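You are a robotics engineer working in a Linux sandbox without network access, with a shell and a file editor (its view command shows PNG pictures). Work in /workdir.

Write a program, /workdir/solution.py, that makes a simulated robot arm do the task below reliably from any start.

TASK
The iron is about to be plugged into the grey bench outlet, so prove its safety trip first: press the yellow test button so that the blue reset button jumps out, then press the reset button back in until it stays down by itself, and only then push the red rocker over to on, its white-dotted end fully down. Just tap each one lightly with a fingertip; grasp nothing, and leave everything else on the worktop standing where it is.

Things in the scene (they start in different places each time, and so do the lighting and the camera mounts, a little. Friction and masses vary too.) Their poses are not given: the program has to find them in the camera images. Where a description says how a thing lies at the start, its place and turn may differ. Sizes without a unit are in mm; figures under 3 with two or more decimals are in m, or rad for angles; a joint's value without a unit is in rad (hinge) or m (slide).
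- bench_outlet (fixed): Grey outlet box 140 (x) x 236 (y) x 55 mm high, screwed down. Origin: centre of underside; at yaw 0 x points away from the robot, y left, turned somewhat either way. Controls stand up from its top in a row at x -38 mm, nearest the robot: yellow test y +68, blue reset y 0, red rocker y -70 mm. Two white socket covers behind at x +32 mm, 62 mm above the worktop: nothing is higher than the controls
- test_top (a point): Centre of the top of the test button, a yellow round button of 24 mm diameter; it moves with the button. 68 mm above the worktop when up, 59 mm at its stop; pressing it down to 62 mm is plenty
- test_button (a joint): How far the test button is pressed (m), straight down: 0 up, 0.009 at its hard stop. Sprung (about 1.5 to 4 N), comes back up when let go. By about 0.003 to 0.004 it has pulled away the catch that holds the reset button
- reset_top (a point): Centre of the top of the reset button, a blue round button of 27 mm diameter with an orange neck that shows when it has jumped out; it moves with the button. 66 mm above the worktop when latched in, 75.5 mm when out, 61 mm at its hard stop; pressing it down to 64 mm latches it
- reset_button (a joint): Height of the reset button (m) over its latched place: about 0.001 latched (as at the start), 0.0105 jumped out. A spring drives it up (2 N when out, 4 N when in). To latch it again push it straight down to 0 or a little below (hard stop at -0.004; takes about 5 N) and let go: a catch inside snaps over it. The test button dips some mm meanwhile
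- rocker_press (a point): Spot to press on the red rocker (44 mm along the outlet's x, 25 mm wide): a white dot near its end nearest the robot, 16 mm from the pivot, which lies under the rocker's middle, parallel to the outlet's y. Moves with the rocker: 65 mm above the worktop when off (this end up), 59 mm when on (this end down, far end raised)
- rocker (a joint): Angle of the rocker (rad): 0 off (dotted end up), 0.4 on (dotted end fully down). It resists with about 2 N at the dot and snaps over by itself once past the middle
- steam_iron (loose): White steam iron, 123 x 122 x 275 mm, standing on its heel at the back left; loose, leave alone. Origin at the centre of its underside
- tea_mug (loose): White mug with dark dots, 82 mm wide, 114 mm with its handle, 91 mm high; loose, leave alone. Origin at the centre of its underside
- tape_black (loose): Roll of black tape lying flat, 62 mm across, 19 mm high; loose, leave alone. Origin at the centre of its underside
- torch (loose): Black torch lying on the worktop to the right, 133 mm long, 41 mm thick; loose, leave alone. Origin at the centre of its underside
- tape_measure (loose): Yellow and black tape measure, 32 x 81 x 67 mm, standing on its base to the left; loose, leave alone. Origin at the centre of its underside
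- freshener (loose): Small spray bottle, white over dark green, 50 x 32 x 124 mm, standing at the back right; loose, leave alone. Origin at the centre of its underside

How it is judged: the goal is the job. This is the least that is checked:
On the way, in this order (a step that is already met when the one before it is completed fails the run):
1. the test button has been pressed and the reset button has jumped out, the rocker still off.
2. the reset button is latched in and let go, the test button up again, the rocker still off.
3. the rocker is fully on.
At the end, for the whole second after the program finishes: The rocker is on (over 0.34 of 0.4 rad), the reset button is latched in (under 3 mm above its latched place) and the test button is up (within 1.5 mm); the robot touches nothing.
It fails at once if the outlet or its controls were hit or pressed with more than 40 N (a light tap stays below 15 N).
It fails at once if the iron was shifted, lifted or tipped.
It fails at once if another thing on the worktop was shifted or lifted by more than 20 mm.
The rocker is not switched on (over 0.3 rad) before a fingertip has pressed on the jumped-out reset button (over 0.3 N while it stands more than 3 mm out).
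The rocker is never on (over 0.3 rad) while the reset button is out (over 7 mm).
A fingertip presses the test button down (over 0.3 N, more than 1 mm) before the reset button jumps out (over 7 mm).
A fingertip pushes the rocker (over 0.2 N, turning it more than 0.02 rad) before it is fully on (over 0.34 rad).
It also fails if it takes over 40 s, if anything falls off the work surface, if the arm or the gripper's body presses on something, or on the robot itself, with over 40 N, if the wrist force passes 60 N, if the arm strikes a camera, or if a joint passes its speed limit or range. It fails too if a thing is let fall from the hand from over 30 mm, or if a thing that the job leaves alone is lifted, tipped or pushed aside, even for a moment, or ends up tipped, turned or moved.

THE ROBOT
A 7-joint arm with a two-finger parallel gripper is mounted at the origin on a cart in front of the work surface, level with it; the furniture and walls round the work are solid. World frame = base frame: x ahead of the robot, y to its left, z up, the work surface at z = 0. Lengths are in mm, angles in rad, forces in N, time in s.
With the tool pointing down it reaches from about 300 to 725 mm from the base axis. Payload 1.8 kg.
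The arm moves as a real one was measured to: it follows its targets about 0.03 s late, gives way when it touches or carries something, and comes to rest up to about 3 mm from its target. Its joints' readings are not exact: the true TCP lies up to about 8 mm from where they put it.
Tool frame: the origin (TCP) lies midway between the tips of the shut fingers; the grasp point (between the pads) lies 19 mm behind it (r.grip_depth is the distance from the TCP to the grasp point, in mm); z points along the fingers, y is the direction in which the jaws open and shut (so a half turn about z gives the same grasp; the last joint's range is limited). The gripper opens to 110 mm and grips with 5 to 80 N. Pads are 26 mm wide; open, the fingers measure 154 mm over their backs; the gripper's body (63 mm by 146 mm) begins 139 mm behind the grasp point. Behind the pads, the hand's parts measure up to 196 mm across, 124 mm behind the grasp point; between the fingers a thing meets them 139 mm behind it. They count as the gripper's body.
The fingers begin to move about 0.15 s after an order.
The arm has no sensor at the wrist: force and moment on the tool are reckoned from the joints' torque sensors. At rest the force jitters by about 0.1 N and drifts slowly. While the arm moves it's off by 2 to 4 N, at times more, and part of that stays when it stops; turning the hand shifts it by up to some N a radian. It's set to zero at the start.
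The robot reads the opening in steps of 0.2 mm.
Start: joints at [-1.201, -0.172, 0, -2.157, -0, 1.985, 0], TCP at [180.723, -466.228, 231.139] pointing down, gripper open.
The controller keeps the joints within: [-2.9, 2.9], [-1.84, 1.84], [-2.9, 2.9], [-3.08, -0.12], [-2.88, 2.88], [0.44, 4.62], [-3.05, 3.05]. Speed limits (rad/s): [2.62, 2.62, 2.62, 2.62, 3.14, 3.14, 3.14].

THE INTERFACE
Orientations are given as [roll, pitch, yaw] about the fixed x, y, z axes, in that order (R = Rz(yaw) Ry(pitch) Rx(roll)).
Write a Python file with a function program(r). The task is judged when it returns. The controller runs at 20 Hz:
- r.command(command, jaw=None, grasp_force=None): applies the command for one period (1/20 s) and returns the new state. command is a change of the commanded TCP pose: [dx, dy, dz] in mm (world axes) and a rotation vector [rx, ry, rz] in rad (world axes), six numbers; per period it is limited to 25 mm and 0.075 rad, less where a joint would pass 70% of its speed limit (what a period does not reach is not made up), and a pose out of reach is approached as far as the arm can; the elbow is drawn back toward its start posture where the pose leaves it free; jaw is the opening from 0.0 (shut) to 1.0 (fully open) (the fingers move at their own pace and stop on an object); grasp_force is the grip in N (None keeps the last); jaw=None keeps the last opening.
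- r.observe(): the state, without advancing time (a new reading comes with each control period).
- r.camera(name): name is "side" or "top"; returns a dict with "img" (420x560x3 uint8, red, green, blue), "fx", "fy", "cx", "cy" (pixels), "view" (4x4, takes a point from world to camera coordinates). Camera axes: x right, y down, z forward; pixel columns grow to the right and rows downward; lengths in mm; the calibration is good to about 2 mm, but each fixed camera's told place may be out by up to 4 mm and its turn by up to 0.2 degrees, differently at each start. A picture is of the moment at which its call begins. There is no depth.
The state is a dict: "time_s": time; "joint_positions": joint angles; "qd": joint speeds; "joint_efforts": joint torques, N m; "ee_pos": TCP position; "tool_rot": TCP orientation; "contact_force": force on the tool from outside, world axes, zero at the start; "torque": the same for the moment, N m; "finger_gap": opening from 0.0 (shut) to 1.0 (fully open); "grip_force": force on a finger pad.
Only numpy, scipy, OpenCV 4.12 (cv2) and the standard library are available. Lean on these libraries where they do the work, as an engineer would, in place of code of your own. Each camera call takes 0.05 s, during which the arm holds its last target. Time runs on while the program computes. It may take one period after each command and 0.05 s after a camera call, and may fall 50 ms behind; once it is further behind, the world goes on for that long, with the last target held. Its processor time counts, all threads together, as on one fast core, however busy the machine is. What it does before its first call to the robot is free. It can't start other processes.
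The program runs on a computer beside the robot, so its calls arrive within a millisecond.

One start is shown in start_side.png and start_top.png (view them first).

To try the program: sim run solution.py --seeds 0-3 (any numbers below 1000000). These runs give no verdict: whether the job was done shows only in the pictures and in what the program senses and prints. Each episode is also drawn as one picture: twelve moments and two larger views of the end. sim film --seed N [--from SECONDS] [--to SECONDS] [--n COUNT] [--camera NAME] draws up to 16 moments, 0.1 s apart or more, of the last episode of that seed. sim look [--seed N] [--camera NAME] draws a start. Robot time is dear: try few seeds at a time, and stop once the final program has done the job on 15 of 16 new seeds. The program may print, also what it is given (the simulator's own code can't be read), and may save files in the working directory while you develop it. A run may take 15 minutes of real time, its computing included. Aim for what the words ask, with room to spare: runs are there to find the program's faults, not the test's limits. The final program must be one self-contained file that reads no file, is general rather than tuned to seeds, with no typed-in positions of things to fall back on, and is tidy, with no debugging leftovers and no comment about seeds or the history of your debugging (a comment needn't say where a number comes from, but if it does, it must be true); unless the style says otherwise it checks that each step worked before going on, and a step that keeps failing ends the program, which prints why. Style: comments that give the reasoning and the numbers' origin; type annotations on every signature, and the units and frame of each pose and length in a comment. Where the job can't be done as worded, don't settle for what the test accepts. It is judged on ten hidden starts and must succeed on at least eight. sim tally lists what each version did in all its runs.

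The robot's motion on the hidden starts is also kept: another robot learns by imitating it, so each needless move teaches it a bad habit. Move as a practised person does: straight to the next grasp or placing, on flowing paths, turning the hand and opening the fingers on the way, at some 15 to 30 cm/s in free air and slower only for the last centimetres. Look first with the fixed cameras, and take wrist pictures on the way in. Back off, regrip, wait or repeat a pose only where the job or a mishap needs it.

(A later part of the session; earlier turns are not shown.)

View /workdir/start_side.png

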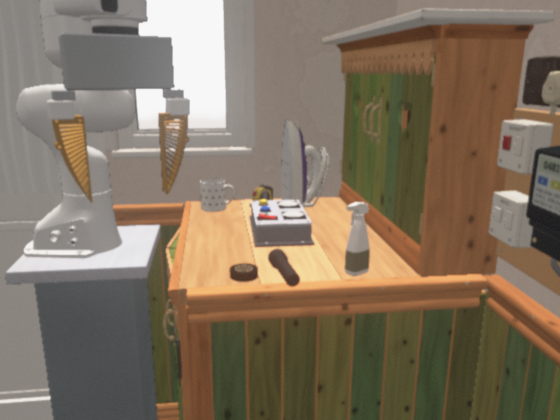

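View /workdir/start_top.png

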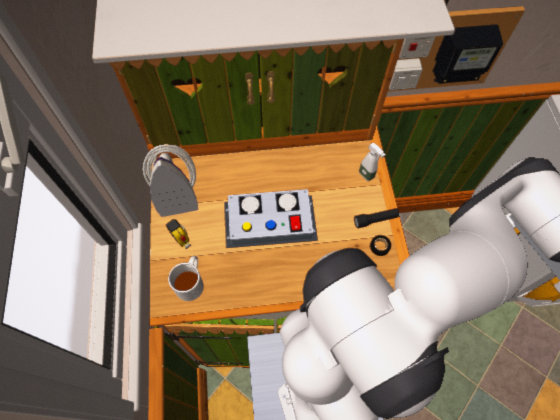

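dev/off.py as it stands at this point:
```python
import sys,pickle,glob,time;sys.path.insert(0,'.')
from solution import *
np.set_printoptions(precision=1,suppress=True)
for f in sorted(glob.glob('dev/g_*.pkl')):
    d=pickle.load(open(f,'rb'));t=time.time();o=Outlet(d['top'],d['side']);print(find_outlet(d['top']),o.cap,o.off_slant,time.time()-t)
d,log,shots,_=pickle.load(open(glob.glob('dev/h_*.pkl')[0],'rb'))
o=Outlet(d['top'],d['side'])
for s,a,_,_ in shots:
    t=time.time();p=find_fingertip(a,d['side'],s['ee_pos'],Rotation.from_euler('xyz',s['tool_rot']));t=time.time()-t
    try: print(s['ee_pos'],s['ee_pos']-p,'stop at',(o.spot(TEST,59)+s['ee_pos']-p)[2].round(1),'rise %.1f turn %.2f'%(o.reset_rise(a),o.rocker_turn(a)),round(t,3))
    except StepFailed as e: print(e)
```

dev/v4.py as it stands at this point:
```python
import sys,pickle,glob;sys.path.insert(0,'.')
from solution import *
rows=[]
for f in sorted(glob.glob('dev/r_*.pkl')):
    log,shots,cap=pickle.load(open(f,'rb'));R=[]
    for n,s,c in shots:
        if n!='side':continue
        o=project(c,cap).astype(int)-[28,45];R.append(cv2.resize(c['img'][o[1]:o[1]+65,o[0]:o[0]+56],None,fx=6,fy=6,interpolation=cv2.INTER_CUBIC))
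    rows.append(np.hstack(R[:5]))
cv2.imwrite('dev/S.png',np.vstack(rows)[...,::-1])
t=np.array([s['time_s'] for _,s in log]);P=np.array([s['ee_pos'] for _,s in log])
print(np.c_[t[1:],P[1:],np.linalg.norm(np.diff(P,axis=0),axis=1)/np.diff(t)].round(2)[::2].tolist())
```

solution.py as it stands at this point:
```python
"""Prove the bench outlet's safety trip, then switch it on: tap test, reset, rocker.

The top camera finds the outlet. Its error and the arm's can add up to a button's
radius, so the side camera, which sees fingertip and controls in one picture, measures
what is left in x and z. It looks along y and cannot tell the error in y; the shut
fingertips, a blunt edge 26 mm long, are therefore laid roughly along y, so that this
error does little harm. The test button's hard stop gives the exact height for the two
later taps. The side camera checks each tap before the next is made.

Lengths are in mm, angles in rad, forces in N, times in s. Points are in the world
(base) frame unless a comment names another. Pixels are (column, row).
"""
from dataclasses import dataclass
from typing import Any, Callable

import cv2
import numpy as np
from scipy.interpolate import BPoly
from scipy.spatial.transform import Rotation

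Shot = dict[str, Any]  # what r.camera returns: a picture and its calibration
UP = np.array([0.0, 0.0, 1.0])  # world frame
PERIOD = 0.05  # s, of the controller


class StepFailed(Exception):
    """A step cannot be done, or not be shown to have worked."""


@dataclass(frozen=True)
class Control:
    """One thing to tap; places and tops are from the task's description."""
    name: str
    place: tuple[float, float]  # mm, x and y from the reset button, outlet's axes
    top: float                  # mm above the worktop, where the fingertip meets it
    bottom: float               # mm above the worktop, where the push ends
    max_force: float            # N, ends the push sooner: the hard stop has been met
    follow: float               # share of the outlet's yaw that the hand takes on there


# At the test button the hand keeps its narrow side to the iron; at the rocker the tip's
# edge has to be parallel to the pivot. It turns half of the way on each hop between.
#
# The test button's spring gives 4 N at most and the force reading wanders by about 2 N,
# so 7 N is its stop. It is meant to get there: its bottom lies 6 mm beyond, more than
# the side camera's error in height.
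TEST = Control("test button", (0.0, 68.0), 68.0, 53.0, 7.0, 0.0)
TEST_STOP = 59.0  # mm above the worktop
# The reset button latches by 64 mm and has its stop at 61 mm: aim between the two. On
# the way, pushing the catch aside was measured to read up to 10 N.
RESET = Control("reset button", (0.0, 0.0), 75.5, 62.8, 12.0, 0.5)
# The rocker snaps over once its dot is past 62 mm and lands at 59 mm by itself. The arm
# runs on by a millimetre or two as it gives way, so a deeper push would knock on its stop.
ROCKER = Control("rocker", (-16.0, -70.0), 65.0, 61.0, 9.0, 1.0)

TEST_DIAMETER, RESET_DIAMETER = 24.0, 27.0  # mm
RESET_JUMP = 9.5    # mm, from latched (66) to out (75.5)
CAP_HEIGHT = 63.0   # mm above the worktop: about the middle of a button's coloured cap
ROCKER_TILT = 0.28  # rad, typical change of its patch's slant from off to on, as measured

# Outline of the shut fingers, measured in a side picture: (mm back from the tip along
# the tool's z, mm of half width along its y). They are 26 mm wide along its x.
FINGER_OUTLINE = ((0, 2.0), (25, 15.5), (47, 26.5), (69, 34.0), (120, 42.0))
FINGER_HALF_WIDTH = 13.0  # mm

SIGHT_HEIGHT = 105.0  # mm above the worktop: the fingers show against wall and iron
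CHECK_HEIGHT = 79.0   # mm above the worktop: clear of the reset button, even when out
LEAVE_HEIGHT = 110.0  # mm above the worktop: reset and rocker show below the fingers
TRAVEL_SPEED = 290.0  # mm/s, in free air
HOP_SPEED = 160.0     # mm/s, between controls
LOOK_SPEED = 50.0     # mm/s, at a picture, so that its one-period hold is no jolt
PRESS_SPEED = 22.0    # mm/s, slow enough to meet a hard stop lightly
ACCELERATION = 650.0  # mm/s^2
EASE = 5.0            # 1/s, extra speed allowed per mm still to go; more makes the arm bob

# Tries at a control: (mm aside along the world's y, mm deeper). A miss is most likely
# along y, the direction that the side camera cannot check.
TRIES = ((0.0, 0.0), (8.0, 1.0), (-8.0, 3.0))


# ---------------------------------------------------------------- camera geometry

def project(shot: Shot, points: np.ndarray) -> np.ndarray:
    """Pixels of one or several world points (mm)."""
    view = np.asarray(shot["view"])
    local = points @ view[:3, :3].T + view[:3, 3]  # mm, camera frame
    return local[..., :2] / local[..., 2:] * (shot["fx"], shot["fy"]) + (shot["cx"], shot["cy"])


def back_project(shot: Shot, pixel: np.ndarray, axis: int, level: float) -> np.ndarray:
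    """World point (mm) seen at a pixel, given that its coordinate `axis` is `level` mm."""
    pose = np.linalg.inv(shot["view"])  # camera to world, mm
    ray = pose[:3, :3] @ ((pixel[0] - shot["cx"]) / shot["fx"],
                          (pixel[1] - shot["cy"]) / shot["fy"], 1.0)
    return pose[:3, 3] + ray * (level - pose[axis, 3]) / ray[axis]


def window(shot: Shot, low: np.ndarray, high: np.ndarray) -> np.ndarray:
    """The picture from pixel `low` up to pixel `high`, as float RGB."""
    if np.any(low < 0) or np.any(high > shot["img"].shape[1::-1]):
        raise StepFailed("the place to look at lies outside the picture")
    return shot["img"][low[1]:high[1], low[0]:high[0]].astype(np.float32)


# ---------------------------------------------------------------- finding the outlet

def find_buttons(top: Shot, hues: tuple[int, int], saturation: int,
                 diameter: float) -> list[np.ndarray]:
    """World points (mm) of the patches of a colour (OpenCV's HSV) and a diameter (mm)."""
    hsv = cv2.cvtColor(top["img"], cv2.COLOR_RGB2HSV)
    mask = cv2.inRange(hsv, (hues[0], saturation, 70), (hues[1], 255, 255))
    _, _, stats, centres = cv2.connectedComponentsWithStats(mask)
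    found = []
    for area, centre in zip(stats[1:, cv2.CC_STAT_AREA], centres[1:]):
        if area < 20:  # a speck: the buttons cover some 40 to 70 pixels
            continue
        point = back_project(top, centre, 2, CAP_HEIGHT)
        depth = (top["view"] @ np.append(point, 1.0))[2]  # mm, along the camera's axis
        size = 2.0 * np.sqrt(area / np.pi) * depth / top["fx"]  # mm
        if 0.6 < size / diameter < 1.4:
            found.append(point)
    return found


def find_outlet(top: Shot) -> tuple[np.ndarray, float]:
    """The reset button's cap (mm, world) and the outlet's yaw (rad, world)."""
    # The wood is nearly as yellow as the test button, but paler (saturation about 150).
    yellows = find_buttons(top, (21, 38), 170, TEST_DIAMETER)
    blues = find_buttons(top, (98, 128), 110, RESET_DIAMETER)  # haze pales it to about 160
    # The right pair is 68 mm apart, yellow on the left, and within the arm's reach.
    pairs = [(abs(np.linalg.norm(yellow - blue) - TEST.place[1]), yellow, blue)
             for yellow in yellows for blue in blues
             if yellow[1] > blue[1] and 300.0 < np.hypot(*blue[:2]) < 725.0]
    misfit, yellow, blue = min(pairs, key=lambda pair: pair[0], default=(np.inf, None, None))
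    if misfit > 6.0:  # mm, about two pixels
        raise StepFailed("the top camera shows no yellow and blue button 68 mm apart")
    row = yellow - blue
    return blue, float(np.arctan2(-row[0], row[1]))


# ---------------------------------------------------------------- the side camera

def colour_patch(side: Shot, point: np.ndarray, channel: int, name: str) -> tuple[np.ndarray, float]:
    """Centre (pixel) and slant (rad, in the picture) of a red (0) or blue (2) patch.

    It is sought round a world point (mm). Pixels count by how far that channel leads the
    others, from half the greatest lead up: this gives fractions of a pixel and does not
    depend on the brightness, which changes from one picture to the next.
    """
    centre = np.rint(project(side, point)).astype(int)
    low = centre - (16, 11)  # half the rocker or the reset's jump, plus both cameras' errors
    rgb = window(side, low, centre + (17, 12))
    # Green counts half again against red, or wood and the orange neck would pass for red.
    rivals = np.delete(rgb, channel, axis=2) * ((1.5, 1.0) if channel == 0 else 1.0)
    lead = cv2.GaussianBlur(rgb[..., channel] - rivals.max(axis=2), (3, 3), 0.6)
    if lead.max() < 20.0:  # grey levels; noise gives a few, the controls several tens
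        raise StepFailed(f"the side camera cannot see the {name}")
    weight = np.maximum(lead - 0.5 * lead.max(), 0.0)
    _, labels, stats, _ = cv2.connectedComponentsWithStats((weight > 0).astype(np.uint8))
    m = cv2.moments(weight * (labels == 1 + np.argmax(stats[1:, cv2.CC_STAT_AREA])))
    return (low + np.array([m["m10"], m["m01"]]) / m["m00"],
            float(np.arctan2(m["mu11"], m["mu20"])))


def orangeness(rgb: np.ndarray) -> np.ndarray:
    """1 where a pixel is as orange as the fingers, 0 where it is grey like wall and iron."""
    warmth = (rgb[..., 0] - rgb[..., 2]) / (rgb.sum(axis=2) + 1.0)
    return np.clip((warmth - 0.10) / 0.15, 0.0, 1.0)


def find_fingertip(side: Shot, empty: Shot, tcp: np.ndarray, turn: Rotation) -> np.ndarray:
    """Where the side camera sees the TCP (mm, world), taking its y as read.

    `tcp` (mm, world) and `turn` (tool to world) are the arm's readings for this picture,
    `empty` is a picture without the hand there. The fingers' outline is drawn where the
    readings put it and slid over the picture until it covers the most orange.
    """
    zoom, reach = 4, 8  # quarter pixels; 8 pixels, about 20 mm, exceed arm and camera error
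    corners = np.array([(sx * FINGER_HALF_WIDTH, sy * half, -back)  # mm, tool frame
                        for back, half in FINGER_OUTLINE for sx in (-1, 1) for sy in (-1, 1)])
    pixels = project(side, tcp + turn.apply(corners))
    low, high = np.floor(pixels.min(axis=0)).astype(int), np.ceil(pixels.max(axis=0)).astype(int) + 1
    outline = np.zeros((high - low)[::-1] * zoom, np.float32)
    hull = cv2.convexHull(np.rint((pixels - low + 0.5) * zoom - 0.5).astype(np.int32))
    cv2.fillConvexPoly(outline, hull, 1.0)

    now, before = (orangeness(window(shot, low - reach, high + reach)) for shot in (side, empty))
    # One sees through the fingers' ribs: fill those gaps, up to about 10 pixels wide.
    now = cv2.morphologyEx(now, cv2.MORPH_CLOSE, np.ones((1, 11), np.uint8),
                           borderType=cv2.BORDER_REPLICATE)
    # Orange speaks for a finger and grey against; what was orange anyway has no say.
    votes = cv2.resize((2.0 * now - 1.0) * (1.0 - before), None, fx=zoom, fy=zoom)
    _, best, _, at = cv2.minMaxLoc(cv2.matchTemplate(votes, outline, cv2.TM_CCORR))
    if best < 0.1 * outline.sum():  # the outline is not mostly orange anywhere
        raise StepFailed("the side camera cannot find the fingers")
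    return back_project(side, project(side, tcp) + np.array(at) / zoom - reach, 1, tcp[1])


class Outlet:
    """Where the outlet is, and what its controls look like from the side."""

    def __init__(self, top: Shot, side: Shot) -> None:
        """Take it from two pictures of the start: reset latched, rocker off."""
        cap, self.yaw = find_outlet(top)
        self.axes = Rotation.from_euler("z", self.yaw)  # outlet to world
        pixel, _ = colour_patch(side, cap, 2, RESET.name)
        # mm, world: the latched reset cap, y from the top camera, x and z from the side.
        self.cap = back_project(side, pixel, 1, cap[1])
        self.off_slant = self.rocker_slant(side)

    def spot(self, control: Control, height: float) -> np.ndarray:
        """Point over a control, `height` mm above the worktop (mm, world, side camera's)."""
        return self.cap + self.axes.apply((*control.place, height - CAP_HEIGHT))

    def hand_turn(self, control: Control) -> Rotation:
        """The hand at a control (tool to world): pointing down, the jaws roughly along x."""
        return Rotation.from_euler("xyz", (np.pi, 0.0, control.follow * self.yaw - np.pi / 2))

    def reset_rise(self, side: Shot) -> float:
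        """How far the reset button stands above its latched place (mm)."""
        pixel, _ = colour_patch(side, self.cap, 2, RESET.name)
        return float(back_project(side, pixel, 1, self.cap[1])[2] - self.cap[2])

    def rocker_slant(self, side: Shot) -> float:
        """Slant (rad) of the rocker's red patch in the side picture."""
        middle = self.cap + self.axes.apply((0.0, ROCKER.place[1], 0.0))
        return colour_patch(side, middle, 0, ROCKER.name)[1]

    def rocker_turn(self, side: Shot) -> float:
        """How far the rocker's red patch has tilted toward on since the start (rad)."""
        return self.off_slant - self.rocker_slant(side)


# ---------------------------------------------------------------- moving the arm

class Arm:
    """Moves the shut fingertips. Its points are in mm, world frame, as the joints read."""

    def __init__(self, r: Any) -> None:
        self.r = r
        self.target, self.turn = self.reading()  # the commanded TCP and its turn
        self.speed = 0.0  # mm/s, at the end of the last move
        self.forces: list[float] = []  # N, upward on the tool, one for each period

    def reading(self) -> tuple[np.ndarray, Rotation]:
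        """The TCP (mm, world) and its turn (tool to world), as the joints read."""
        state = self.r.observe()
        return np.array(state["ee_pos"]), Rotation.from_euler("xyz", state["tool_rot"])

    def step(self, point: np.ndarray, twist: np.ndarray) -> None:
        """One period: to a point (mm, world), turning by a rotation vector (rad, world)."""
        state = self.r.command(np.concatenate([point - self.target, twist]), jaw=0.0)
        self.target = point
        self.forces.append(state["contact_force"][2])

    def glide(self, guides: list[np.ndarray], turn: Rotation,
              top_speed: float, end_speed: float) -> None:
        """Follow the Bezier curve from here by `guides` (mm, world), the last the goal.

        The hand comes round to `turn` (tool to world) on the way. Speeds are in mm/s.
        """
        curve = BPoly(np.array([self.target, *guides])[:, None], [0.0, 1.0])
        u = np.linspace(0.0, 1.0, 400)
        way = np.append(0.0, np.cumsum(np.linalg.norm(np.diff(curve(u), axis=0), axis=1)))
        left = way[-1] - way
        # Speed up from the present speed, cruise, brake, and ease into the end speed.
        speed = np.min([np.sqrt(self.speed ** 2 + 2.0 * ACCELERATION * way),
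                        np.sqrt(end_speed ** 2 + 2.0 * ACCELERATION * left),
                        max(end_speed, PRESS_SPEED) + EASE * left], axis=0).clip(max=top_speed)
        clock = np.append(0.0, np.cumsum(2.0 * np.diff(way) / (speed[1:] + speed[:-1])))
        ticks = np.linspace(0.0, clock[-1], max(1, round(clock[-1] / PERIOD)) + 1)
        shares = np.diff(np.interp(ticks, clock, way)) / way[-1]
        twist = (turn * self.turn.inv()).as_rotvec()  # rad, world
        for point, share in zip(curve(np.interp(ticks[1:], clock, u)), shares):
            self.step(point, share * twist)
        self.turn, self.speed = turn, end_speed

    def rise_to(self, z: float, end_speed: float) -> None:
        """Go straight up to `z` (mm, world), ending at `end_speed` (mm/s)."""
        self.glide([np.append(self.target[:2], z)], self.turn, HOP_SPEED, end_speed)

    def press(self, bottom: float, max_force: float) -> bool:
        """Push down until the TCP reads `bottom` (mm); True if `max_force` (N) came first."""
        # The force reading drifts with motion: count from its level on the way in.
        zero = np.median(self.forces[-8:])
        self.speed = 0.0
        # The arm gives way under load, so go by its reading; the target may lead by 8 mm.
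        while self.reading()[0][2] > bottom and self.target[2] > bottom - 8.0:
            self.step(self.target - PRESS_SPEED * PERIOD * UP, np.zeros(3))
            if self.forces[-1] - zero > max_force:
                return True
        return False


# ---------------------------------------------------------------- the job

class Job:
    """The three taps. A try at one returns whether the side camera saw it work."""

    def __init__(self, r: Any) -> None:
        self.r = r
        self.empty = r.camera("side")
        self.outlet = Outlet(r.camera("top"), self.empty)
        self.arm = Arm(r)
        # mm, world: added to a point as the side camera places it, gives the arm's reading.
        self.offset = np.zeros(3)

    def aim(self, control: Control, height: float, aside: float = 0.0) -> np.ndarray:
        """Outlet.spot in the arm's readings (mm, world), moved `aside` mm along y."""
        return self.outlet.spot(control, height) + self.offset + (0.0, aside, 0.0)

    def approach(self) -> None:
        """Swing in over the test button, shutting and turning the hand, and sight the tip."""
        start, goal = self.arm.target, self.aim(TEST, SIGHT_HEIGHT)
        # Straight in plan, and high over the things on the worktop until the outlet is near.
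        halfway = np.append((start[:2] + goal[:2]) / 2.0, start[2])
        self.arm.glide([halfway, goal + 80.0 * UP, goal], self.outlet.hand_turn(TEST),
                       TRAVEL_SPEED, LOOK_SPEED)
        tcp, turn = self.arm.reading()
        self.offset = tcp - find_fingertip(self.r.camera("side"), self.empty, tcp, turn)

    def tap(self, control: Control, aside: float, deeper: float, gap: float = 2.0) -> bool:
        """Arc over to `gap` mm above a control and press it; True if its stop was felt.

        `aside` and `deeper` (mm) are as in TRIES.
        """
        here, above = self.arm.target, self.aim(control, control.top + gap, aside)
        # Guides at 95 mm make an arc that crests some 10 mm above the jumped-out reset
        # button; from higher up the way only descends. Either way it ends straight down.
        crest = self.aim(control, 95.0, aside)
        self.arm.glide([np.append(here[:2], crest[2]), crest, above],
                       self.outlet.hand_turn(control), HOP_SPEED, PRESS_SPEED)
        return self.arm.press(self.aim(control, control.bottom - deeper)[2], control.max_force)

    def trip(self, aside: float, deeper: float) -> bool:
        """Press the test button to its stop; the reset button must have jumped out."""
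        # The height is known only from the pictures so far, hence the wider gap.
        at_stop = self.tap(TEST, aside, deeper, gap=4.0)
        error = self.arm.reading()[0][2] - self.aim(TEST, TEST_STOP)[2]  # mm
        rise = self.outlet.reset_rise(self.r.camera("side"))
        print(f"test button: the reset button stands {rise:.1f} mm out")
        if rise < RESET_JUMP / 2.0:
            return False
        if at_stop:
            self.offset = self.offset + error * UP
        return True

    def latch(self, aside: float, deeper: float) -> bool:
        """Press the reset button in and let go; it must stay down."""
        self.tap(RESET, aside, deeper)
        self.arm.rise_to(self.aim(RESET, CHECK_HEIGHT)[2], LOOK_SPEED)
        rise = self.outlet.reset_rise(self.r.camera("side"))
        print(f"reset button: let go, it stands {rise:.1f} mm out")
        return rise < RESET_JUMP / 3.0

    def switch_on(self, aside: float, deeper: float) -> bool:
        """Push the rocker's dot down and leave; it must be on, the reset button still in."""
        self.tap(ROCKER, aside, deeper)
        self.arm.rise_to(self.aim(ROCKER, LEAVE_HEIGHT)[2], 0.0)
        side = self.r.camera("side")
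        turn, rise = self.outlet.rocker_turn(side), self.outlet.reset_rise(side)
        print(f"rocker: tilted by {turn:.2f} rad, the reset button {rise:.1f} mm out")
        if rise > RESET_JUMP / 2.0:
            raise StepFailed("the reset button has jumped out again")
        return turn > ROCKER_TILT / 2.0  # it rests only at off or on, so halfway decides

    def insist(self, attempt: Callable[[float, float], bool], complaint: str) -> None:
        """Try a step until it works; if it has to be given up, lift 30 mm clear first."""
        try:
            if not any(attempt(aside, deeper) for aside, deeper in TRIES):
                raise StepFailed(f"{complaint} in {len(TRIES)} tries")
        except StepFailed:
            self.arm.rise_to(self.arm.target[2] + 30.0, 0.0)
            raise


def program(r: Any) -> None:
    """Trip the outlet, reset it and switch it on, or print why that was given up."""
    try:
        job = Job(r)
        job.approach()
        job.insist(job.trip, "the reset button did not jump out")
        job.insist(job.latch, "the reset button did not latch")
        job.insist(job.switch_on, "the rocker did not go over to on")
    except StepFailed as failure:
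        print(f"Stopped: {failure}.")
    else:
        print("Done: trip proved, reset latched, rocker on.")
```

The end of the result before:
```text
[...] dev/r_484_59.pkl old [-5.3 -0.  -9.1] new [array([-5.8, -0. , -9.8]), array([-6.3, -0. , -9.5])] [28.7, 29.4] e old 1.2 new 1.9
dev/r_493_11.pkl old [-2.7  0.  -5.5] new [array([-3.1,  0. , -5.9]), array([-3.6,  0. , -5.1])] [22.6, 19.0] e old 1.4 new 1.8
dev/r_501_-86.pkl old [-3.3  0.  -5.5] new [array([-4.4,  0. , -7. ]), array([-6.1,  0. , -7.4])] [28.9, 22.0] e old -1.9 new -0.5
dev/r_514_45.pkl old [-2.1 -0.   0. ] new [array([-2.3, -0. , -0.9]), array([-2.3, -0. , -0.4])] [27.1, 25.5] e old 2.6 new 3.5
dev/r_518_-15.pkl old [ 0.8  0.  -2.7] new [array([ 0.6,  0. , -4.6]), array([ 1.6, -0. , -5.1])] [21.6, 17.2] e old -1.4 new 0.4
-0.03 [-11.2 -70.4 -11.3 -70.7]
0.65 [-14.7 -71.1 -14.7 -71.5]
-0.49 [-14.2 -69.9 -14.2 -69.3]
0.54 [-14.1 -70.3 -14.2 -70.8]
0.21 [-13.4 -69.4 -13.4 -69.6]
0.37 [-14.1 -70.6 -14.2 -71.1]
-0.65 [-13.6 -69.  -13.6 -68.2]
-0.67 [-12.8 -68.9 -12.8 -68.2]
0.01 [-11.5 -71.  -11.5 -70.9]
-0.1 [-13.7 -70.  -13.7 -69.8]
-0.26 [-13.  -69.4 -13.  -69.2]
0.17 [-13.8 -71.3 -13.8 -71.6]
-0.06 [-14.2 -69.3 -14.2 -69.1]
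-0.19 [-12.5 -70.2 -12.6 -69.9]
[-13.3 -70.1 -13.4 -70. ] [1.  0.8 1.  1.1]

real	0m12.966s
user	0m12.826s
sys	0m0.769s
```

```bash
cd /workdir; python3 - <<'E'
s=open('solution.py').read()
def rep(a,b):
    global s
    assert a in s,a
    s=s.replace(a,b)
def between(a,b,new):
    global s
    i=s.index(a);j=s.index(b,i);s=s[:i]+new+s[j:]
between("what is left in x and z.","Lengths are in mm",'''what is left across its line of sight. That line runs roughly along y; the shut
fingertips, a blunt edge 26 mm long, are laid the same way, so that an error along it does
no harm at the test button. That button's hard stop then gives the true height, and with
it the error along the sloping line of sight, for the two later taps. The side camera
checks each tap before the next is made.

''')
between("@dataclass","SIGHT_HEIGHT =",'''@dataclass(frozen=True)
class Control:
    """One thing to tap."""
    name: str
    place: tuple[float, float]  # mm, x and y from the reset button, outlet's axes
    top: float                  # mm above the worktop, where the fingertip meets it
    bottom: float               # mm above the worktop, where the push ends
    max_force: float            # N, ends the push sooner: the hard stop has been met
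    follow: float               # share of the outlet's yaw that the hand takes on there
    lean: float = 0.0           # mm pushed along the outlet's x for each mm down


# Places and heights are from the task's description, unless said to be measured. At the
# test button the hand keeps its narrow side to the iron; at the rocker the tip's edge has
# to be parallel to the pivot. The hand turns half of the way on each hop between.
#
# The test button's spring and catch, with the reading's noise, were measured at up to 7 N,
# so 8.5 N is its stop. The push is meant to get there: its bottom lies 9 mm beyond.
TEST = Control("test button", (0.0, 68.0), top=68.0, bottom=50.0, max_force=8.5, follow=0.0)
TEST_STOP = 59.0  # mm above the worktop
# The reset button latches by 64 mm and has its stop at 61 mm: aim between the two. On
# the way, pushing the catch aside was measured at up to 11 N.
RESET = Control("reset button", (0.0, 0.0), top=75.5, bottom=62.8, max_force=12.5, follow=0.5)
# The rocker's pivot lies low, so its dot, when up, was measured only 13.5 mm from the row,
# and swings toward the robot as it sinks; the push goes with it rather than rub. Past
# 62 mm it snaps over and lands at 59 mm by itself. The arm runs on by a millimetre or two
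# as it gives way, so a deeper push would knock on its stop.
ROCKER = Control("rocker", (-13.5, -70.0), top=65.0, bottom=61.0, max_force=11.0, follow=1.0,
                 lean=-0.5)

TEST_DIAMETER, RESET_DIAMETER = 24.0, 27.0  # mm
RESET_IN = 66.0     # mm above the worktop, the latched reset button's top
RESET_JUMP = 9.5    # mm, from there to out
CAP_HEIGHT = 62.0   # mm above the worktop: the middle of its blue cap, as seen from the side
ROCKER_TILT = 0.28  # rad, typical change of its patch's slant from off to on, as measured

# Outline of the shut fingers, fitted to side pictures: (mm back from the tip along the
# tool's z, mm of half width along its y). They are 26 mm wide along its x. Their grey
# mounts hide the upper edge of the far face; that of the near face (+x) is FINGER_BASE.
FINGER_OUTLINE = ((1, 2.0), (26, 16.0), (48, 23.5), (70, 31.5), (91, 35.5), (111, 36.0))
FINGER_BASE = (115, 36.5)
FINGER_HALF_WIDTH = 13.0  # mm

''')
rep("the fingers show against wall and iron","the fingers show mostly against grey")
rep("# along y, the direction that the side camera cannot check.","# along y, the direction that is known least well.")
rep('''                 diameter: float) -> list[np.ndarray]:
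    """World points (mm) of the patches of a colour (OpenCV's HSV) and a diameter (mm)."""''','''                 diameter: float, height: float) -> list[np.ndarray]:
    """World points (mm) of the patches of a colour (OpenCV's HSV) and a diameter (mm).

    They are taken for buttons whose top is `height` mm above the worktop.
    """''')
rep("back_project(top, centre, 2, CAP_HEIGHT)","back_project(top, centre, 2, height - 1.0)  # a little of the flank shows too")
rep("170, TEST_DIAMETER)","170, TEST_DIAMETER, TEST.top)")
rep("    blues = find_buttons(top, (98, 128), 110, RESET_DIAMETER)  # haze pales it to about 160","    # Haze pales the reset button to a saturation of about 160.\n    blues = find_buttons(top, (98, 128), 110, RESET_DIAMETER, RESET_IN)")
between("def orangeness","def find_fingertip",'''def orangeness(rgb: np.ndarray) -> np.ndarray:
    """1 where a pixel is as warm as wood or the fingers, 0 where grey like wall and iron."""
    warmth = (rgb[..., 0] - rgb[..., 2]) / (rgb.sum(axis=2) + 1.0)
    return np.clip((warmth - 0.10) / 0.15, 0.0, 1.0)


''')
between("    readings put it and slid over","    return back_project(side, project(side, tcp)",'''    readings put it and slid over the picture to where it best parts orange from grey.
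    """
    zoom, reach = 5, 8  # fifths of a pixel; 8 pixels, about 20 mm, exceed arm and camera error
    corners = [(sx * FINGER_HALF_WIDTH, sy * half, -back)  # mm, tool frame
               for back, half in FINGER_OUTLINE for sx in (-1, 1) for sy in (-1, 1)]
    corners += [(FINGER_HALF_WIDTH, sy * FINGER_BASE[1], -FINGER_BASE[0]) for sy in (-1, 1)]
    pixels = project(side, tcp + turn.apply(corners))
    low = np.floor(pixels.min(axis=0)).astype(int) - 3  # with room for a band outside
    high = np.ceil(pixels.max(axis=0)).astype(int) + 4
    shape = np.zeros((high - low)[::-1] * zoom, np.float32)
    hull = cv2.convexHull(np.rint((pixels - low + 0.5) * zoom - 0.5).astype(np.int32))
    cv2.fillConvexPoly(shape, hull, 1.0)
    # Positive just inside the outline and negative just outside. The middle does not
    # count, because one sees through the fingers' ribs.
    edges = shape - cv2.GaussianBlur(shape, (0, 0), 1.2 * zoom)

    # Red less blue that has come with the hand; wood and tape measure have no say.
    now, before = (window(shot, low - reach, high + reach) for shot in (side, empty))
    gain = ((now - before) @ np.float32((1, 0, -1))) * (1.0 - orangeness(before))
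    gain = cv2.resize(gain, None, fx=zoom, fy=zoom, interpolation=cv2.INTER_CUBIC)
    _, best, _, at = cv2.minMaxLoc(cv2.matchTemplate(gain, edges, cv2.TM_CCORR))
    if best / edges[edges > 0].sum() < 8.0:  # grey levels across the edge; 20 to 30 are usual
        raise StepFailed("the side camera cannot find the fingers")
''')
rep('''        cap, self.yaw = find_outlet(top)
''','''        button, self.yaw = find_outlet(top)
''')
rep("colour_patch(side, cap, 2, RESET.name)","colour_patch(side, np.append(button[:2], CAP_HEIGHT), 2, RESET.name)")
rep("pixel, 1, cap[1])\n        self.off","pixel, 1, button[1])\n        self.off")
rep("The reset button's cap (mm, world) and","The reset button's top (mm, world) and")
rep('''    def press(self, bottom: float, max_force: float) -> bool:
        """Push down until the TCP reads `bottom` (mm); True if `max_force` (N) came first."""
''','''    def press(self, push: np.ndarray, bottom: float, max_force: float) -> bool:
        """Press until the TCP's z reads `bottom` (mm); True if `max_force` (N) came first.

        `push` is the direction (world), scaled to go 1 mm down.
        """
''')
rep("self.target - PRESS_SPEED * PERIOD * UP,","self.target + PRESS_SPEED * PERIOD * push,")
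rep('''        here, above = self.arm.target, self.aim(control, control.top + gap, aside)
''','''        push = self.outlet.axes.apply((control.lean, 0.0, -1.0))  # world, per mm down
        here, above = self.arm.target, self.aim(control, control.top, aside) - gap * push
''')
rep("only descends. Either way it ends straight down.","only descends. Either way it ends from above.")
rep("self.arm.press(self.aim(control, control.bottom - deeper)[2], control.max_force)","self.arm.press(push, self.aim(control, control.bottom - deeper)[2], control.max_force)")
rep('''            self.offset = self.offset + error * UP
        return True
''','''            self.correct(error)
        return True

    def correct(self, error: float) -> None:
        """Take in that the test button's stop read `error` mm higher than expected.

        Fingertip and button were lined up in the side picture, so what is left lies along
        the line of sight, which drops about 1 mm in 4. That slope magnifies the pictures'
        noise too: sideways, take 70% of it, and 10 mm at most.
        """
        sight = self.outlet.spot(TEST, TEST_STOP) - np.linalg.inv(self.empty["view"])[:3, 3]
        sideways = np.clip(0.7 * error * sight[:2] / sight[2], -10.0, 10.0)  # mm, world
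        self.offset = self.offset + np.append(sideways, error)
''')
open('solution.py','w').write(s)
w=open('dev/wrap.txt').read().replace("def _p(self,bottom,mf)","def _p(self,push,bottom,mf)").replace("_press(self,bottom,mf)","_press(self,push,bottom,mf)").replace("-t0[:2]","-self.target[:2]")
w+='''
_c=Job.correct
def _cc(self,e): print("  ERR %.2f"%e); _c(self,e)
Job.correct=_cc
'''
open('dev/wrap.txt','w').write(w)
E
cat solution.py dev/wrap.txt > dev/logged.py; for s in 1001 1004 1010 23 28 1007; do sim run dev/logged.py --seeds $s; done
```

```text
seed 1001: ran (9.5 s)
  peaks (forces smoothed over 0.04 s; joint_speed as a share of its limit): {'wrist_N': 9.87, 'joint_speed': 0.28}
  printed:
      cap [502.  -86.1  66.5] yaw 0.38 offset [-4.2 -0.  -5.9]
      press t=3.15 bottom 48.6 zero 0.7 stop True xyerr [ 0.  -0.9]
       z  23.7  22.5  21.0  19.5  18.1  17.0  16.0  15.6  15.4  15.1  14.4  13.2  11.5   9.6   8.1   7.0   6.4   6.4   6.3
       F   0.1  -0.0  -0.6  -0.7  -1.0  -0.3   0.8   3.0   3.1   2.6   3.4   2.6   2.3   3.8   4.2   3.7   7.2   8.0   8.7
    test button: the reset button stands 10.4 mm out
      ERR -2.74
      offset [-3.2  6.5 -8.6]
      press t=5.05 bottom 58.7 zero 0.1 stop False xyerr [-0.  -0.2]
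       z  15.6  14.6  13.4  12.6  11.9  11.3  10.5   9.6   9.0   8.5   7.8   6.9   5.9   4.3   2.4   0.7  -0.6
       F   0.7   1.3   1.4   2.1   3.2   2.9   2.8   5.8   6.4   6.5   7.7   8.7   8.1   7.4   5.4   5.4   4.9
    reset button: let go, it stands 0.0 mm out
      offset [-3.2  6.5 -8.6]
      press t=7.05 bottom 56.9 zero -0.3 stop False xyerr [ 1.3 -0.4]
       z   6.5   5.7   5.1   4.7   4.4   3.9   2.9   1.3  -0.9
       F   0.7   1.2   5.5   5.9   7.6   5.9   5.0   3.2   2.1
    rocker: tilted by 0.32 rad, the reset button 0.0 mm out
      offset [-3.2  6.5 -8.6]
    Done: trip proved, reset latched, rocker on.
seed 1001 drawn, picture: /workdir/pics/film_42_1001.png
1 run
seed 1004: ran (9.15 s)
  peaks (forces smoothed over 0.04 s; joint_speed as a share of its limit): {'wrist_N': 11.92, 'joint_speed': 0.26}
  printed:
      cap [ 445.3 -157.4   61.1] yaw -0.01 offset [-1. -0. -3.]
      press t=2.85 bottom 46.1 zero 1.0 stop True xyerr [-0.1 -0.6]
       z  23.2  22.6  21.4  19.9  18.4  17.5  17.2  16.9  16.3  15.1  13.4  11.6  10.2   9.2   9.0   9.0   8.9
       F   0.1  -0.7   0.1   0.3   3.6   4.8   5.2   5.3   5.5   4.0   2.7   2.1   3.5   5.4   7.3   7.3   8.9
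    test button: the reset button stands 10.2 mm out
      ERR -0.13
      offset [-1.   0.3 -3.1]
      press t=4.65 bottom 58.7 zero 1.4 stop False xyerr [ 0.1 -0.3]
       z  15.3  14.4  13.4  12.7  12.1  11.5  10.6   9.6   8.9   8.3   7.7   6.8   5.8   4.1   2.3   0.7  -0.6
       F  -0.2  -0.8   0.0   1.1   1.0   1.5   2.5   6.0   6.7   7.1   7.4   7.8   4.7   5.9   3.1   4.0   3.9
    reset button: let go, it stands -0.0 mm out
      offset [-1.   0.3 -3.1]
      press t=6.65 bottom 56.9 zero -0.0 stop False xyerr [2.4 0.2]
       z   6.7   5.9   4.9   4.3   4.0   3.8   3.3   2.4   0.8  -1.5
       F   1.2   0.5   0.8   4.8   5.9   6.8   6.8   5.4   2.6   1.8
    rocker: tilted by 0.20 rad, the reset button -0.0 mm out
      offset [-1.   0.3 -3.1]
    Done: trip proved, reset latched, rocker on.
seed 1004 drawn, picture: /workdir/pics/film_43_1004.png
1 run
seed 1010: ran (9.7 s)
  peaks (forces smoothed over 0.04 s; joint_speed as a share of its limit): {'wrist_N': 8.86, 'joint_speed': 0.32}
  printed:
      cap [450.4  99.4  64. ] yaw 0.66 offset [ 0.3  0.  -7. ]
      press t=3.55 bottom 45.0 zero 1.9 stop True xyerr [-0. -1.]
       z  23.7  22.6  21.1  19.6  18.7  18.2  17.7  16.9  15.5  14.0  12.5  11.4  10.5  10.4
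       F   1.6   1.1   1.7   5.3   5.7   6.6   7.4   4.0   3.8   3.4   3.9   4.6   8.0  10.1
    test button: the reset button stands 9.4 mm out
      ERR 1.35
      offset [ 0.1 -3.6 -5.6]
      press t=5.25 bottom 59.1 zero 2.1 stop False xyerr [-0.1 -0.8]
       z  15.4  14.3  13.3  12.5  11.9  11.4  10.5   9.5   8.7   8.1   7.5   6.7   5.7   4.2   2.5   0.8  -0.6
       F  -0.4   0.5   0.5   3.1   3.0   2.9   2.9   4.8   5.2   5.0   5.8   6.3   7.5   4.9   6.2   4.3   4.0
    reset button: let go, it stands -0.1 mm out
      offset [ 0.1 -3.6 -5.6]
      press t=7.25 bottom 57.3 zero 2.2 stop False xyerr [1.4 0.7]
       z   6.7   5.8   5.0   4.6   4.3   3.9   3.0   1.5  -0.5
       F  -0.2  -0.6   1.2   4.1   5.2   4.8   4.2   3.3   0.9
    rocker: tilted by 0.26 rad, the reset button 0.1 mm out
      offset [ 0.1 -3.6 -5.6]
    Done: trip proved, reset latched, rocker on.
seed 1010 drawn, picture: /workdir/pics/film_44_1010.png
1 run
seed 23: ran (9.75 s)
  peaks (forces smoothed over 0.04 s; joint_speed as a share of its limit): {'wrist_N': 12.23, 'joint_speed': 0.29}
  printed:
      cap [518.2 -15.4  62.9] yaw -0.66 offset [ 0.7 -0.  -3.3]
      press t=3.40 bottom 47.6 zero 1.0 stop True xyerr [ 0.1 -2. ]
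       z  22.6  21.9  21.0  19.7  18.4  17.1  16.3  16.0  15.6  15.2  14.3  12.9  11.0   9.2   7.9   7.3   7.2
       F   1.0   1.1   0.9   0.9   0.4   1.2   3.8   4.2   3.7   4.1   3.9   3.0   2.5   4.2   4.2   8.2   9.1
    test button: the reset button stands 10.0 mm out
      ERR -1.79
      offset [ 1.6  4.3 -5.1]
      press t=5.20 bottom 58.6 zero 0.4 stop False xyerr [-0.1 -1.4]
       z  15.6  14.6  13.4  12.5  11.9  11.3  10.5   9.7   9.1   8.6   7.9   7.0   5.9   4.4   2.5   0.8  -0.6
       F   0.8   0.4   1.6   3.3   2.5   2.5   3.5   6.4   6.2   7.1   7.0   7.9   8.2   5.3   3.8   5.3   5.6
    reset button: let go, it stands 0.0 mm out
      offset [ 1.6  4.3 -5.1]
      press t=7.20 bottom 56.8 zero 0.1 stop True xyerr [ 2.3 -2.7]
       z   6.6   5.5   4.6   3.9   3.6   3.4   3.1   2.7   1.7   0.1  -2.1
       F   0.2   0.7   0.8   4.6   6.8   6.8   8.8   7.4   4.8   4.1  16.7
    rocker: tilted by 0.27 rad, the reset button -0.0 mm out
      offset [ 1.6  4.3 -5.1]
    Done: trip proved, reset latched, rocker on.
seed 23 drawn, picture: /workdir/pics/film_45_23.png
1 run
seed 28: ran (9.75 s)
  peaks (forces smoothed over 0.04 s; joint_speed as a share of its limit): {'wrist_N': 12.42, 'joint_speed': 0.31}
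  printed:
      cap [514.8  46.1  56.5] yaw -0.64 offset [-2.2  0.   0. ]
      press t=3.55 bottom 44.6 zero 1.6 stop True xyerr [ 0.2 -1.8]
       z  22.5  21.9  21.0  19.9  19.2  18.9  18.4  17.6  16.2  14.4  12.6  11.3  10.6
       F   0.8   0.5   0.7   3.4   4.2   4.4   4.2   4.7   2.3   3.0   2.9   4.5   9.3
    test button: the reset button stands 10.8 mm out
      ERR 1.55
      offset [-3.  -3.8  1.6]
      press t=5.20 bottom 58.9 zero 1.0 stop False xyerr [-0.  -1.4]
       z  15.5  14.5  13.4  12.4  11.8  11.3  10.5   9.6   8.9   8.4   7.8   7.0   5.9   4.5   2.7   0.9  -0.5
       F   0.9   1.9   1.9   4.0   4.1   4.2   5.0   7.7   7.4   8.1   8.1   8.6   9.4   5.7   6.1   5.6   6.9
    reset button: let go, it stands 0.0 mm out
      offset [-3.  -3.8  1.6]
      press t=7.20 bottom 57.1 zero 1.7 stop False xyerr [ 2.  -2.6]
       z   6.6   5.6   4.6   3.7   3.4   3.2   3.0   2.6   1.8   0.3  -2.1
       F   2.3   0.9   0.5   2.5   4.7   5.4   6.7   7.2   5.8   3.2  10.8
    rocker: tilted by 0.30 rad, the reset button 0.0 mm out
      offset [-3.  -3.8  1.6]
    Done: trip proved, reset latched, rocker on.
seed 28 drawn, picture: /workdir/pics/film_46_28.png
1 run
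seed 1007: ran (9.45 s)
  peaks (forces smoothed over 0.04 s; joint_speed as a share of its limit): {'wrist_N': 9.01, 'joint_speed': 0.29}
  printed:
      cap [454.9 -17.5  61.4] yaw -0.18 offset [ 1.7 -0.  -4.4]
      press t=3.25 bottom 45.0 zero 0.9 stop True xyerr [-0.2 -0.7]
       z  23.1  22.6  21.5  20.1  18.9  18.1  17.6  16.9  15.7  14.2  12.7  11.5  10.5  10.2
       F   1.2   0.4   0.8   0.3   5.3   6.1   6.4   3.8   4.6   4.6   3.3   3.9   6.0   9.8
    test button: the reset button stands 9.9 mm out
      ERR 1.21
      offset [ 1.3 -3.  -3.2]
      press t=4.95 bottom 59.0 zero 0.5 stop False xyerr [ 0.  -0.7]
       z  15.0  13.9  13.1  12.7  12.3  11.7  10.7   9.5   8.6   8.1   7.5   6.7   5.8   4.3   2.5   0.7  -0.6
       F   0.4   0.6   3.4   3.0   3.8   4.4   3.5   6.6   6.6   7.4   7.5   8.3   8.5   6.5   5.7   5.0   6.7
    reset button: let go, it stands -0.0 mm out
      offset [ 1.3 -3.  -3.2]
      press t=6.95 bottom 57.2 zero 1.8 stop False xyerr [ 2.9 -1. ]
       z   6.3   5.6   4.8   4.0   3.7   3.4   3.1   2.6   1.5  -0.2
       F   0.1  -0.1  -0.5   1.6   4.4   6.0   7.7   5.9   4.0   2.6
    rocker: tilted by 0.26 rad, the reset button -0.0 mm out
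      offset [ 1.3 -3.  -3.2]
    Done: trip proved, reset latched, rocker on.
seed 1007 drawn, picture: /workdir/pics/film_47_1007.png
1 run
```

```bash
cd /workdir; python3 - <<'E'
s=open('solution.py').read()
def rep(a,b):
    global s
    assert a in s,a
    s=s.replace(a,b)
def between(a,b,new):
    global s
    i=s.index(a);j=s.index(b,i);s=s[:i]+new+s[j:]
rep("    lean: float = 0.0           # mm pushed along the outlet's x for each mm down\n","")
between("# The rocker's pivot lies low","TEST_DIAMETER,",'''# The rocker's dot was measured 13.5 mm from the row when up and should be 16 mm from it
# when level: aim between. Level is 62 mm; past that it snaps over by itself. The arm runs
# on by about 2 mm as it gives way, so a deeper push would knock on its stop at 59 mm.
ROCKER = Control("rocker", (-14.5, -70.0), top=65.0, bottom=62.0, max_force=11.0, follow=1.0)

''')
rep("were measured at up to 7 N,\n# so 8.5 N","were measured at up to\n# 7.5 N, so 8.5 N");rep("is its stop. The push is meant to get there: its bottom lies 9 mm beyond.","is its stop. The push is meant to get there: its bottom lies 9 mm beyond.")
between("    def press(self, push","        # The force reading drifts",'''    def press(self, bottom: float, max_force: float) -> bool:
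        """Push down until the TCP's z reads `bottom` (mm); True if `max_force` (N) came first."""
''')
rep("self.target + PRESS_SPEED * PERIOD * push,","self.target - PRESS_SPEED * PERIOD * UP,")
between("        push = self.outlet","        # Guides at 95",'''        here, above = self.arm.target, self.aim(control, control.top + gap, aside)
''')
rep("it ends from above.","it ends straight down.");rep("press(push, ","press(")
rep("ROCKER_TILT = 0.28  # rad, typical change of its patch's slant from off to on, as measured","ROCKER_TILT = 0.2   # rad, least change of its patch's slant from off to on, as measured")
open('solution.py','w').write(s)
w=open('dev/wrap.txt').read().replace("self,push,bottom","self,bottom");open('dev/wrap.txt','w').write(w)
E
rm dev/r_*; cat solution.py dev/wrap.txt > dev/logged.py; for s in 1001 1004 23 28; do sim run dev/logged.py --seeds $s | grep -v offset| sed -n '1,2p;12,17p'; done; python3 dev/v4.py >/dev/null
```

View /workdir/dev/S.png

```text
seed 1001: ran (9.45 s)
  peaks (forces smoothed over 0.04 s; joint_speed as a share of its limit): {'wrist_N': 9.87, 'joint_speed': 0.28}
    reset button: let go, it stands 0.0 mm out
      press t=7.05 bottom 57.9 zero -0.2 stop False xyerr [-0.8 -1.3]
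       z   5.6   4.8   4.5   4.3   3.9   3.1   1.7  -0.3
       F   0.7   3.1   5.3   5.4   7.7   6.2   4.9   2.3
    rocker: tilted by 0.32 rad, the reset button 0.1 mm out
    Done: trip proved, reset latched, rocker on.
seed 1004: ran (9.1 s)
  peaks (forces smoothed over 0.04 s; joint_speed as a share of its limit): {'wrist_N': 11.92, 'joint_speed': 0.26}
    reset button: let go, it stands -0.0 mm out
      press t=6.65 bottom 57.9 zero -0.0 stop False xyerr [-0.3 -0. ]
       z   5.7   4.9   4.0   3.5   3.3   3.1   2.5   1.1  -1.0
       F   1.3   0.6   2.5   5.0   5.5   6.7   6.8   5.2   1.5
    rocker: tilted by 0.20 rad, the reset button -0.0 mm out
    Done: trip proved, reset latched, rocker on.
seed 23: ran (9.7 s)
  peaks (forces smoothed over 0.04 s; joint_speed as a share of its limit): {'wrist_N': 13.49, 'joint_speed': 0.29}
    reset button: let go, it stands 0.0 mm out
      press t=7.20 bottom 57.8 zero 0.1 stop False xyerr [-0.2 -0.9]
       z   5.6   4.6   3.7   3.0   2.9   2.8   2.4   1.8   0.5  -1.7
       F   0.3   0.8   1.2   5.7   6.3   6.4   9.4   7.7   4.6   3.0
    rocker: tilted by 0.26 rad, the reset button -0.0 mm out
    Done: trip proved, reset latched, rocker on.
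seed 28: ran (9.7 s)
  peaks (forces smoothed over 0.04 s; joint_speed as a share of its limit): {'wrist_N': 12.86, 'joint_speed': 0.31}
    reset button: let go, it stands 0.0 mm out
      press t=7.20 bottom 58.1 zero 1.8 stop False xyerr [-0.2 -0.9]
       z   5.7   4.7   3.7   2.8   2.7   2.6   2.3   1.7   0.6  -1.4
       F   2.2   0.9   0.5   4.1   4.9   5.2   7.3   7.2   5.9   2.0
    rocker: tilted by 0.30 rad, the reset button -0.0 mm out
    Done: trip proved, reset latched, rocker on.
```

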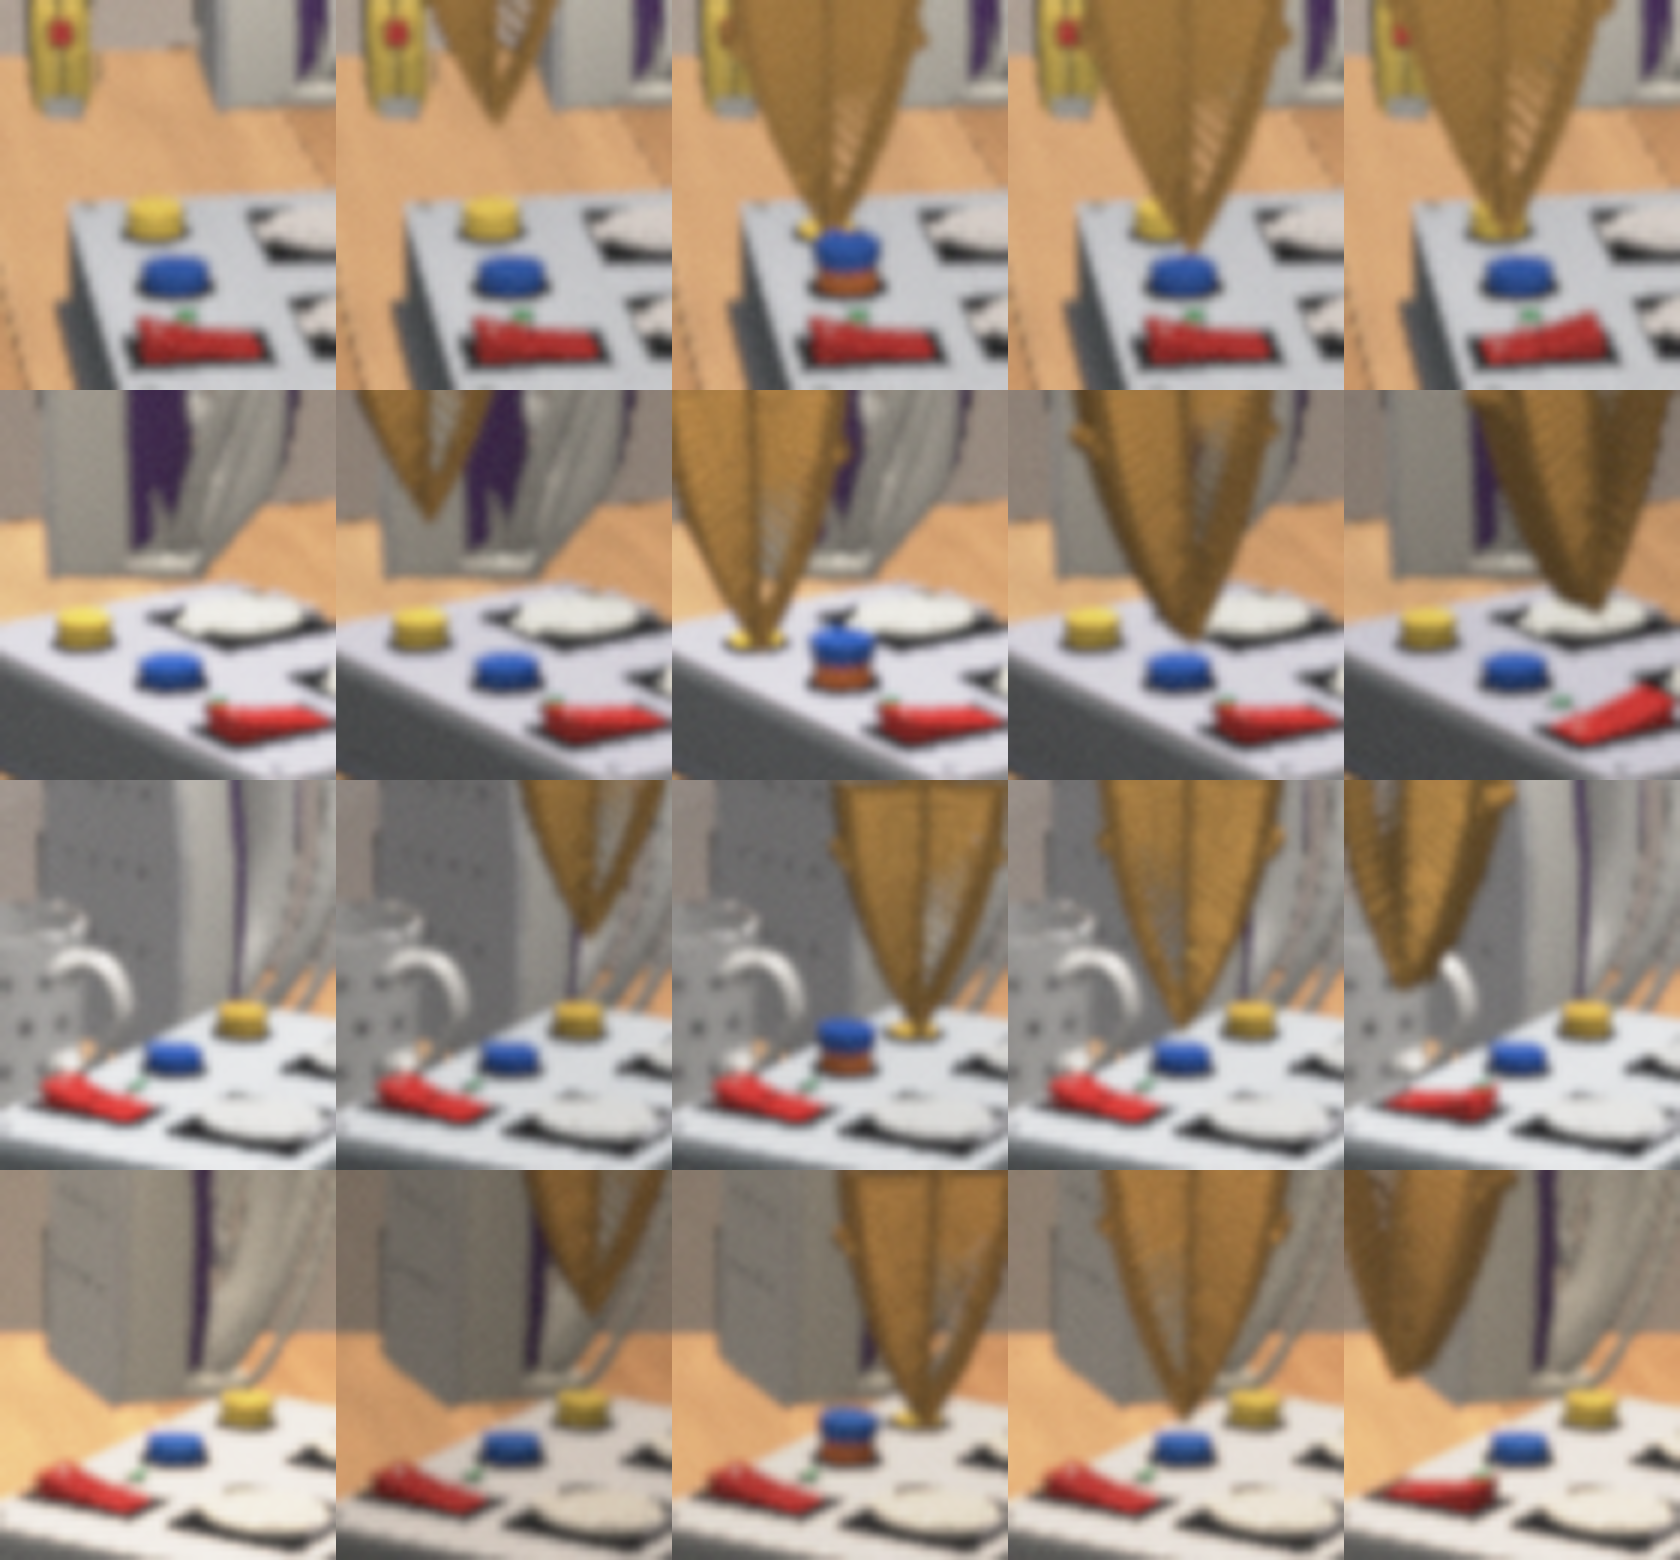

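```bash
cd /workdir; python3 - <<'E'
s=open('solution.py').read()
def rep(a,b):
    global s
    assert a in s,a
    s=s.replace(a,b)
rep("ACCELERATION = 650.0","RELEASE_SPEED = 80.0  # mm/s, takes back the target's lead of some 4 mm in one period\nACCELERATION = 650.0")
rep("        self.speed = 0.0\n        # The arm gives","        self.speed = RELEASE_SPEED  # the next move lets go briskly, or the arm would run on\n        # The arm gives")
rep("self.speed = 0.0  # mm/s, at the end of the last move","self.speed = 0.0  # mm/s, with which the next move begins")
rep("bottom=62.0, max_force=11.0","bottom=61.7, max_force=11.0")
rep("# on by about 2 mm as it gives way","# on a little as it gives way")
open('solution.py','w').write(s)
E
cat solution.py dev/wrap.txt > dev/logged.py; for s in 1001 23 28; do sim run dev/logged.py --seeds $s | grep -v offset| sed -n '1,2p;12,17p'; done
python3 - <<'E'
import pickle,glob,numpy as np
for f in ['dev/r_501_-86.pkl','dev/r_518_-15.pkl','dev/r_514_46.pkl']:
    log,_,_=pickle.load(open(f,'rb'));print([(round(float(s['ee_pos'][2]),1),round(float(s['contact_force'][2]),1)) for _,s in log[-17:-6]])
E
```

```text
seed 1001: ran (9.25 s)
  peaks (forces smoothed over 0.04 s; joint_speed as a share of its limit): {'wrist_N': 9.38, 'joint_speed': 0.28}
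    reset button: let go, it stands 0.1 mm out
      press t=6.90 bottom 57.6 zero 0.1 stop False xyerr [-0.6 -1.1]
       z   5.9   5.1   4.8   4.5   4.2   3.4   2.0   0.0  -2.3
       F  -0.5   2.0   3.2   3.9   5.5   5.3   3.3   3.5   1.7
    rocker: tilted by 0.32 rad, the reset button 0.1 mm out
    Done: trip proved, reset latched, rocker on.
seed 23: ran (9.45 s)
  peaks (forces smoothed over 0.04 s; joint_speed as a share of its limit): {'wrist_N': 9.72, 'joint_speed': 0.29}
    reset button: let go, it stands 0.0 mm out
      press t=7.05 bottom 57.5 zero -0.4 stop False xyerr [-0.2 -0.9]
       z   5.9   4.9   3.9   3.3   3.2   3.1   2.7   2.1   0.8  -1.4
       F  -0.1   1.6   2.5   5.7   6.2   7.1   9.8   8.5   4.8   3.3
    rocker: tilted by 0.27 rad, the reset button 0.0 mm out
    Done: trip proved, reset latched, rocker on.
seed 28: ran (9.45 s)
  peaks (forces smoothed over 0.04 s; joint_speed as a share of its limit): {'wrist_N': 8.03, 'joint_speed': 0.31}
    reset button: let go, it stands 0.0 mm out
      press t=7.05 bottom 57.8 zero 1.7 stop False xyerr [-0.2 -0.9]
       z   6.0   5.0   3.9   3.1   3.0   2.9   2.6   2.0   0.9  -1.1
       F  -0.2   1.2   1.7   6.6   7.3   7.5   9.2   7.8   5.1   1.8
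    rocker: tilted by 0.30 rad, the reset button 0.0 mm out
    Done: trip proved, reset latched, rocker on.
Traceback (most recent call last):
  File "<stdin>", line 3, in <module>
FileNotFoundError: [Errno 2] No such file or directory: 'dev/r_501_-86.pkl'
```

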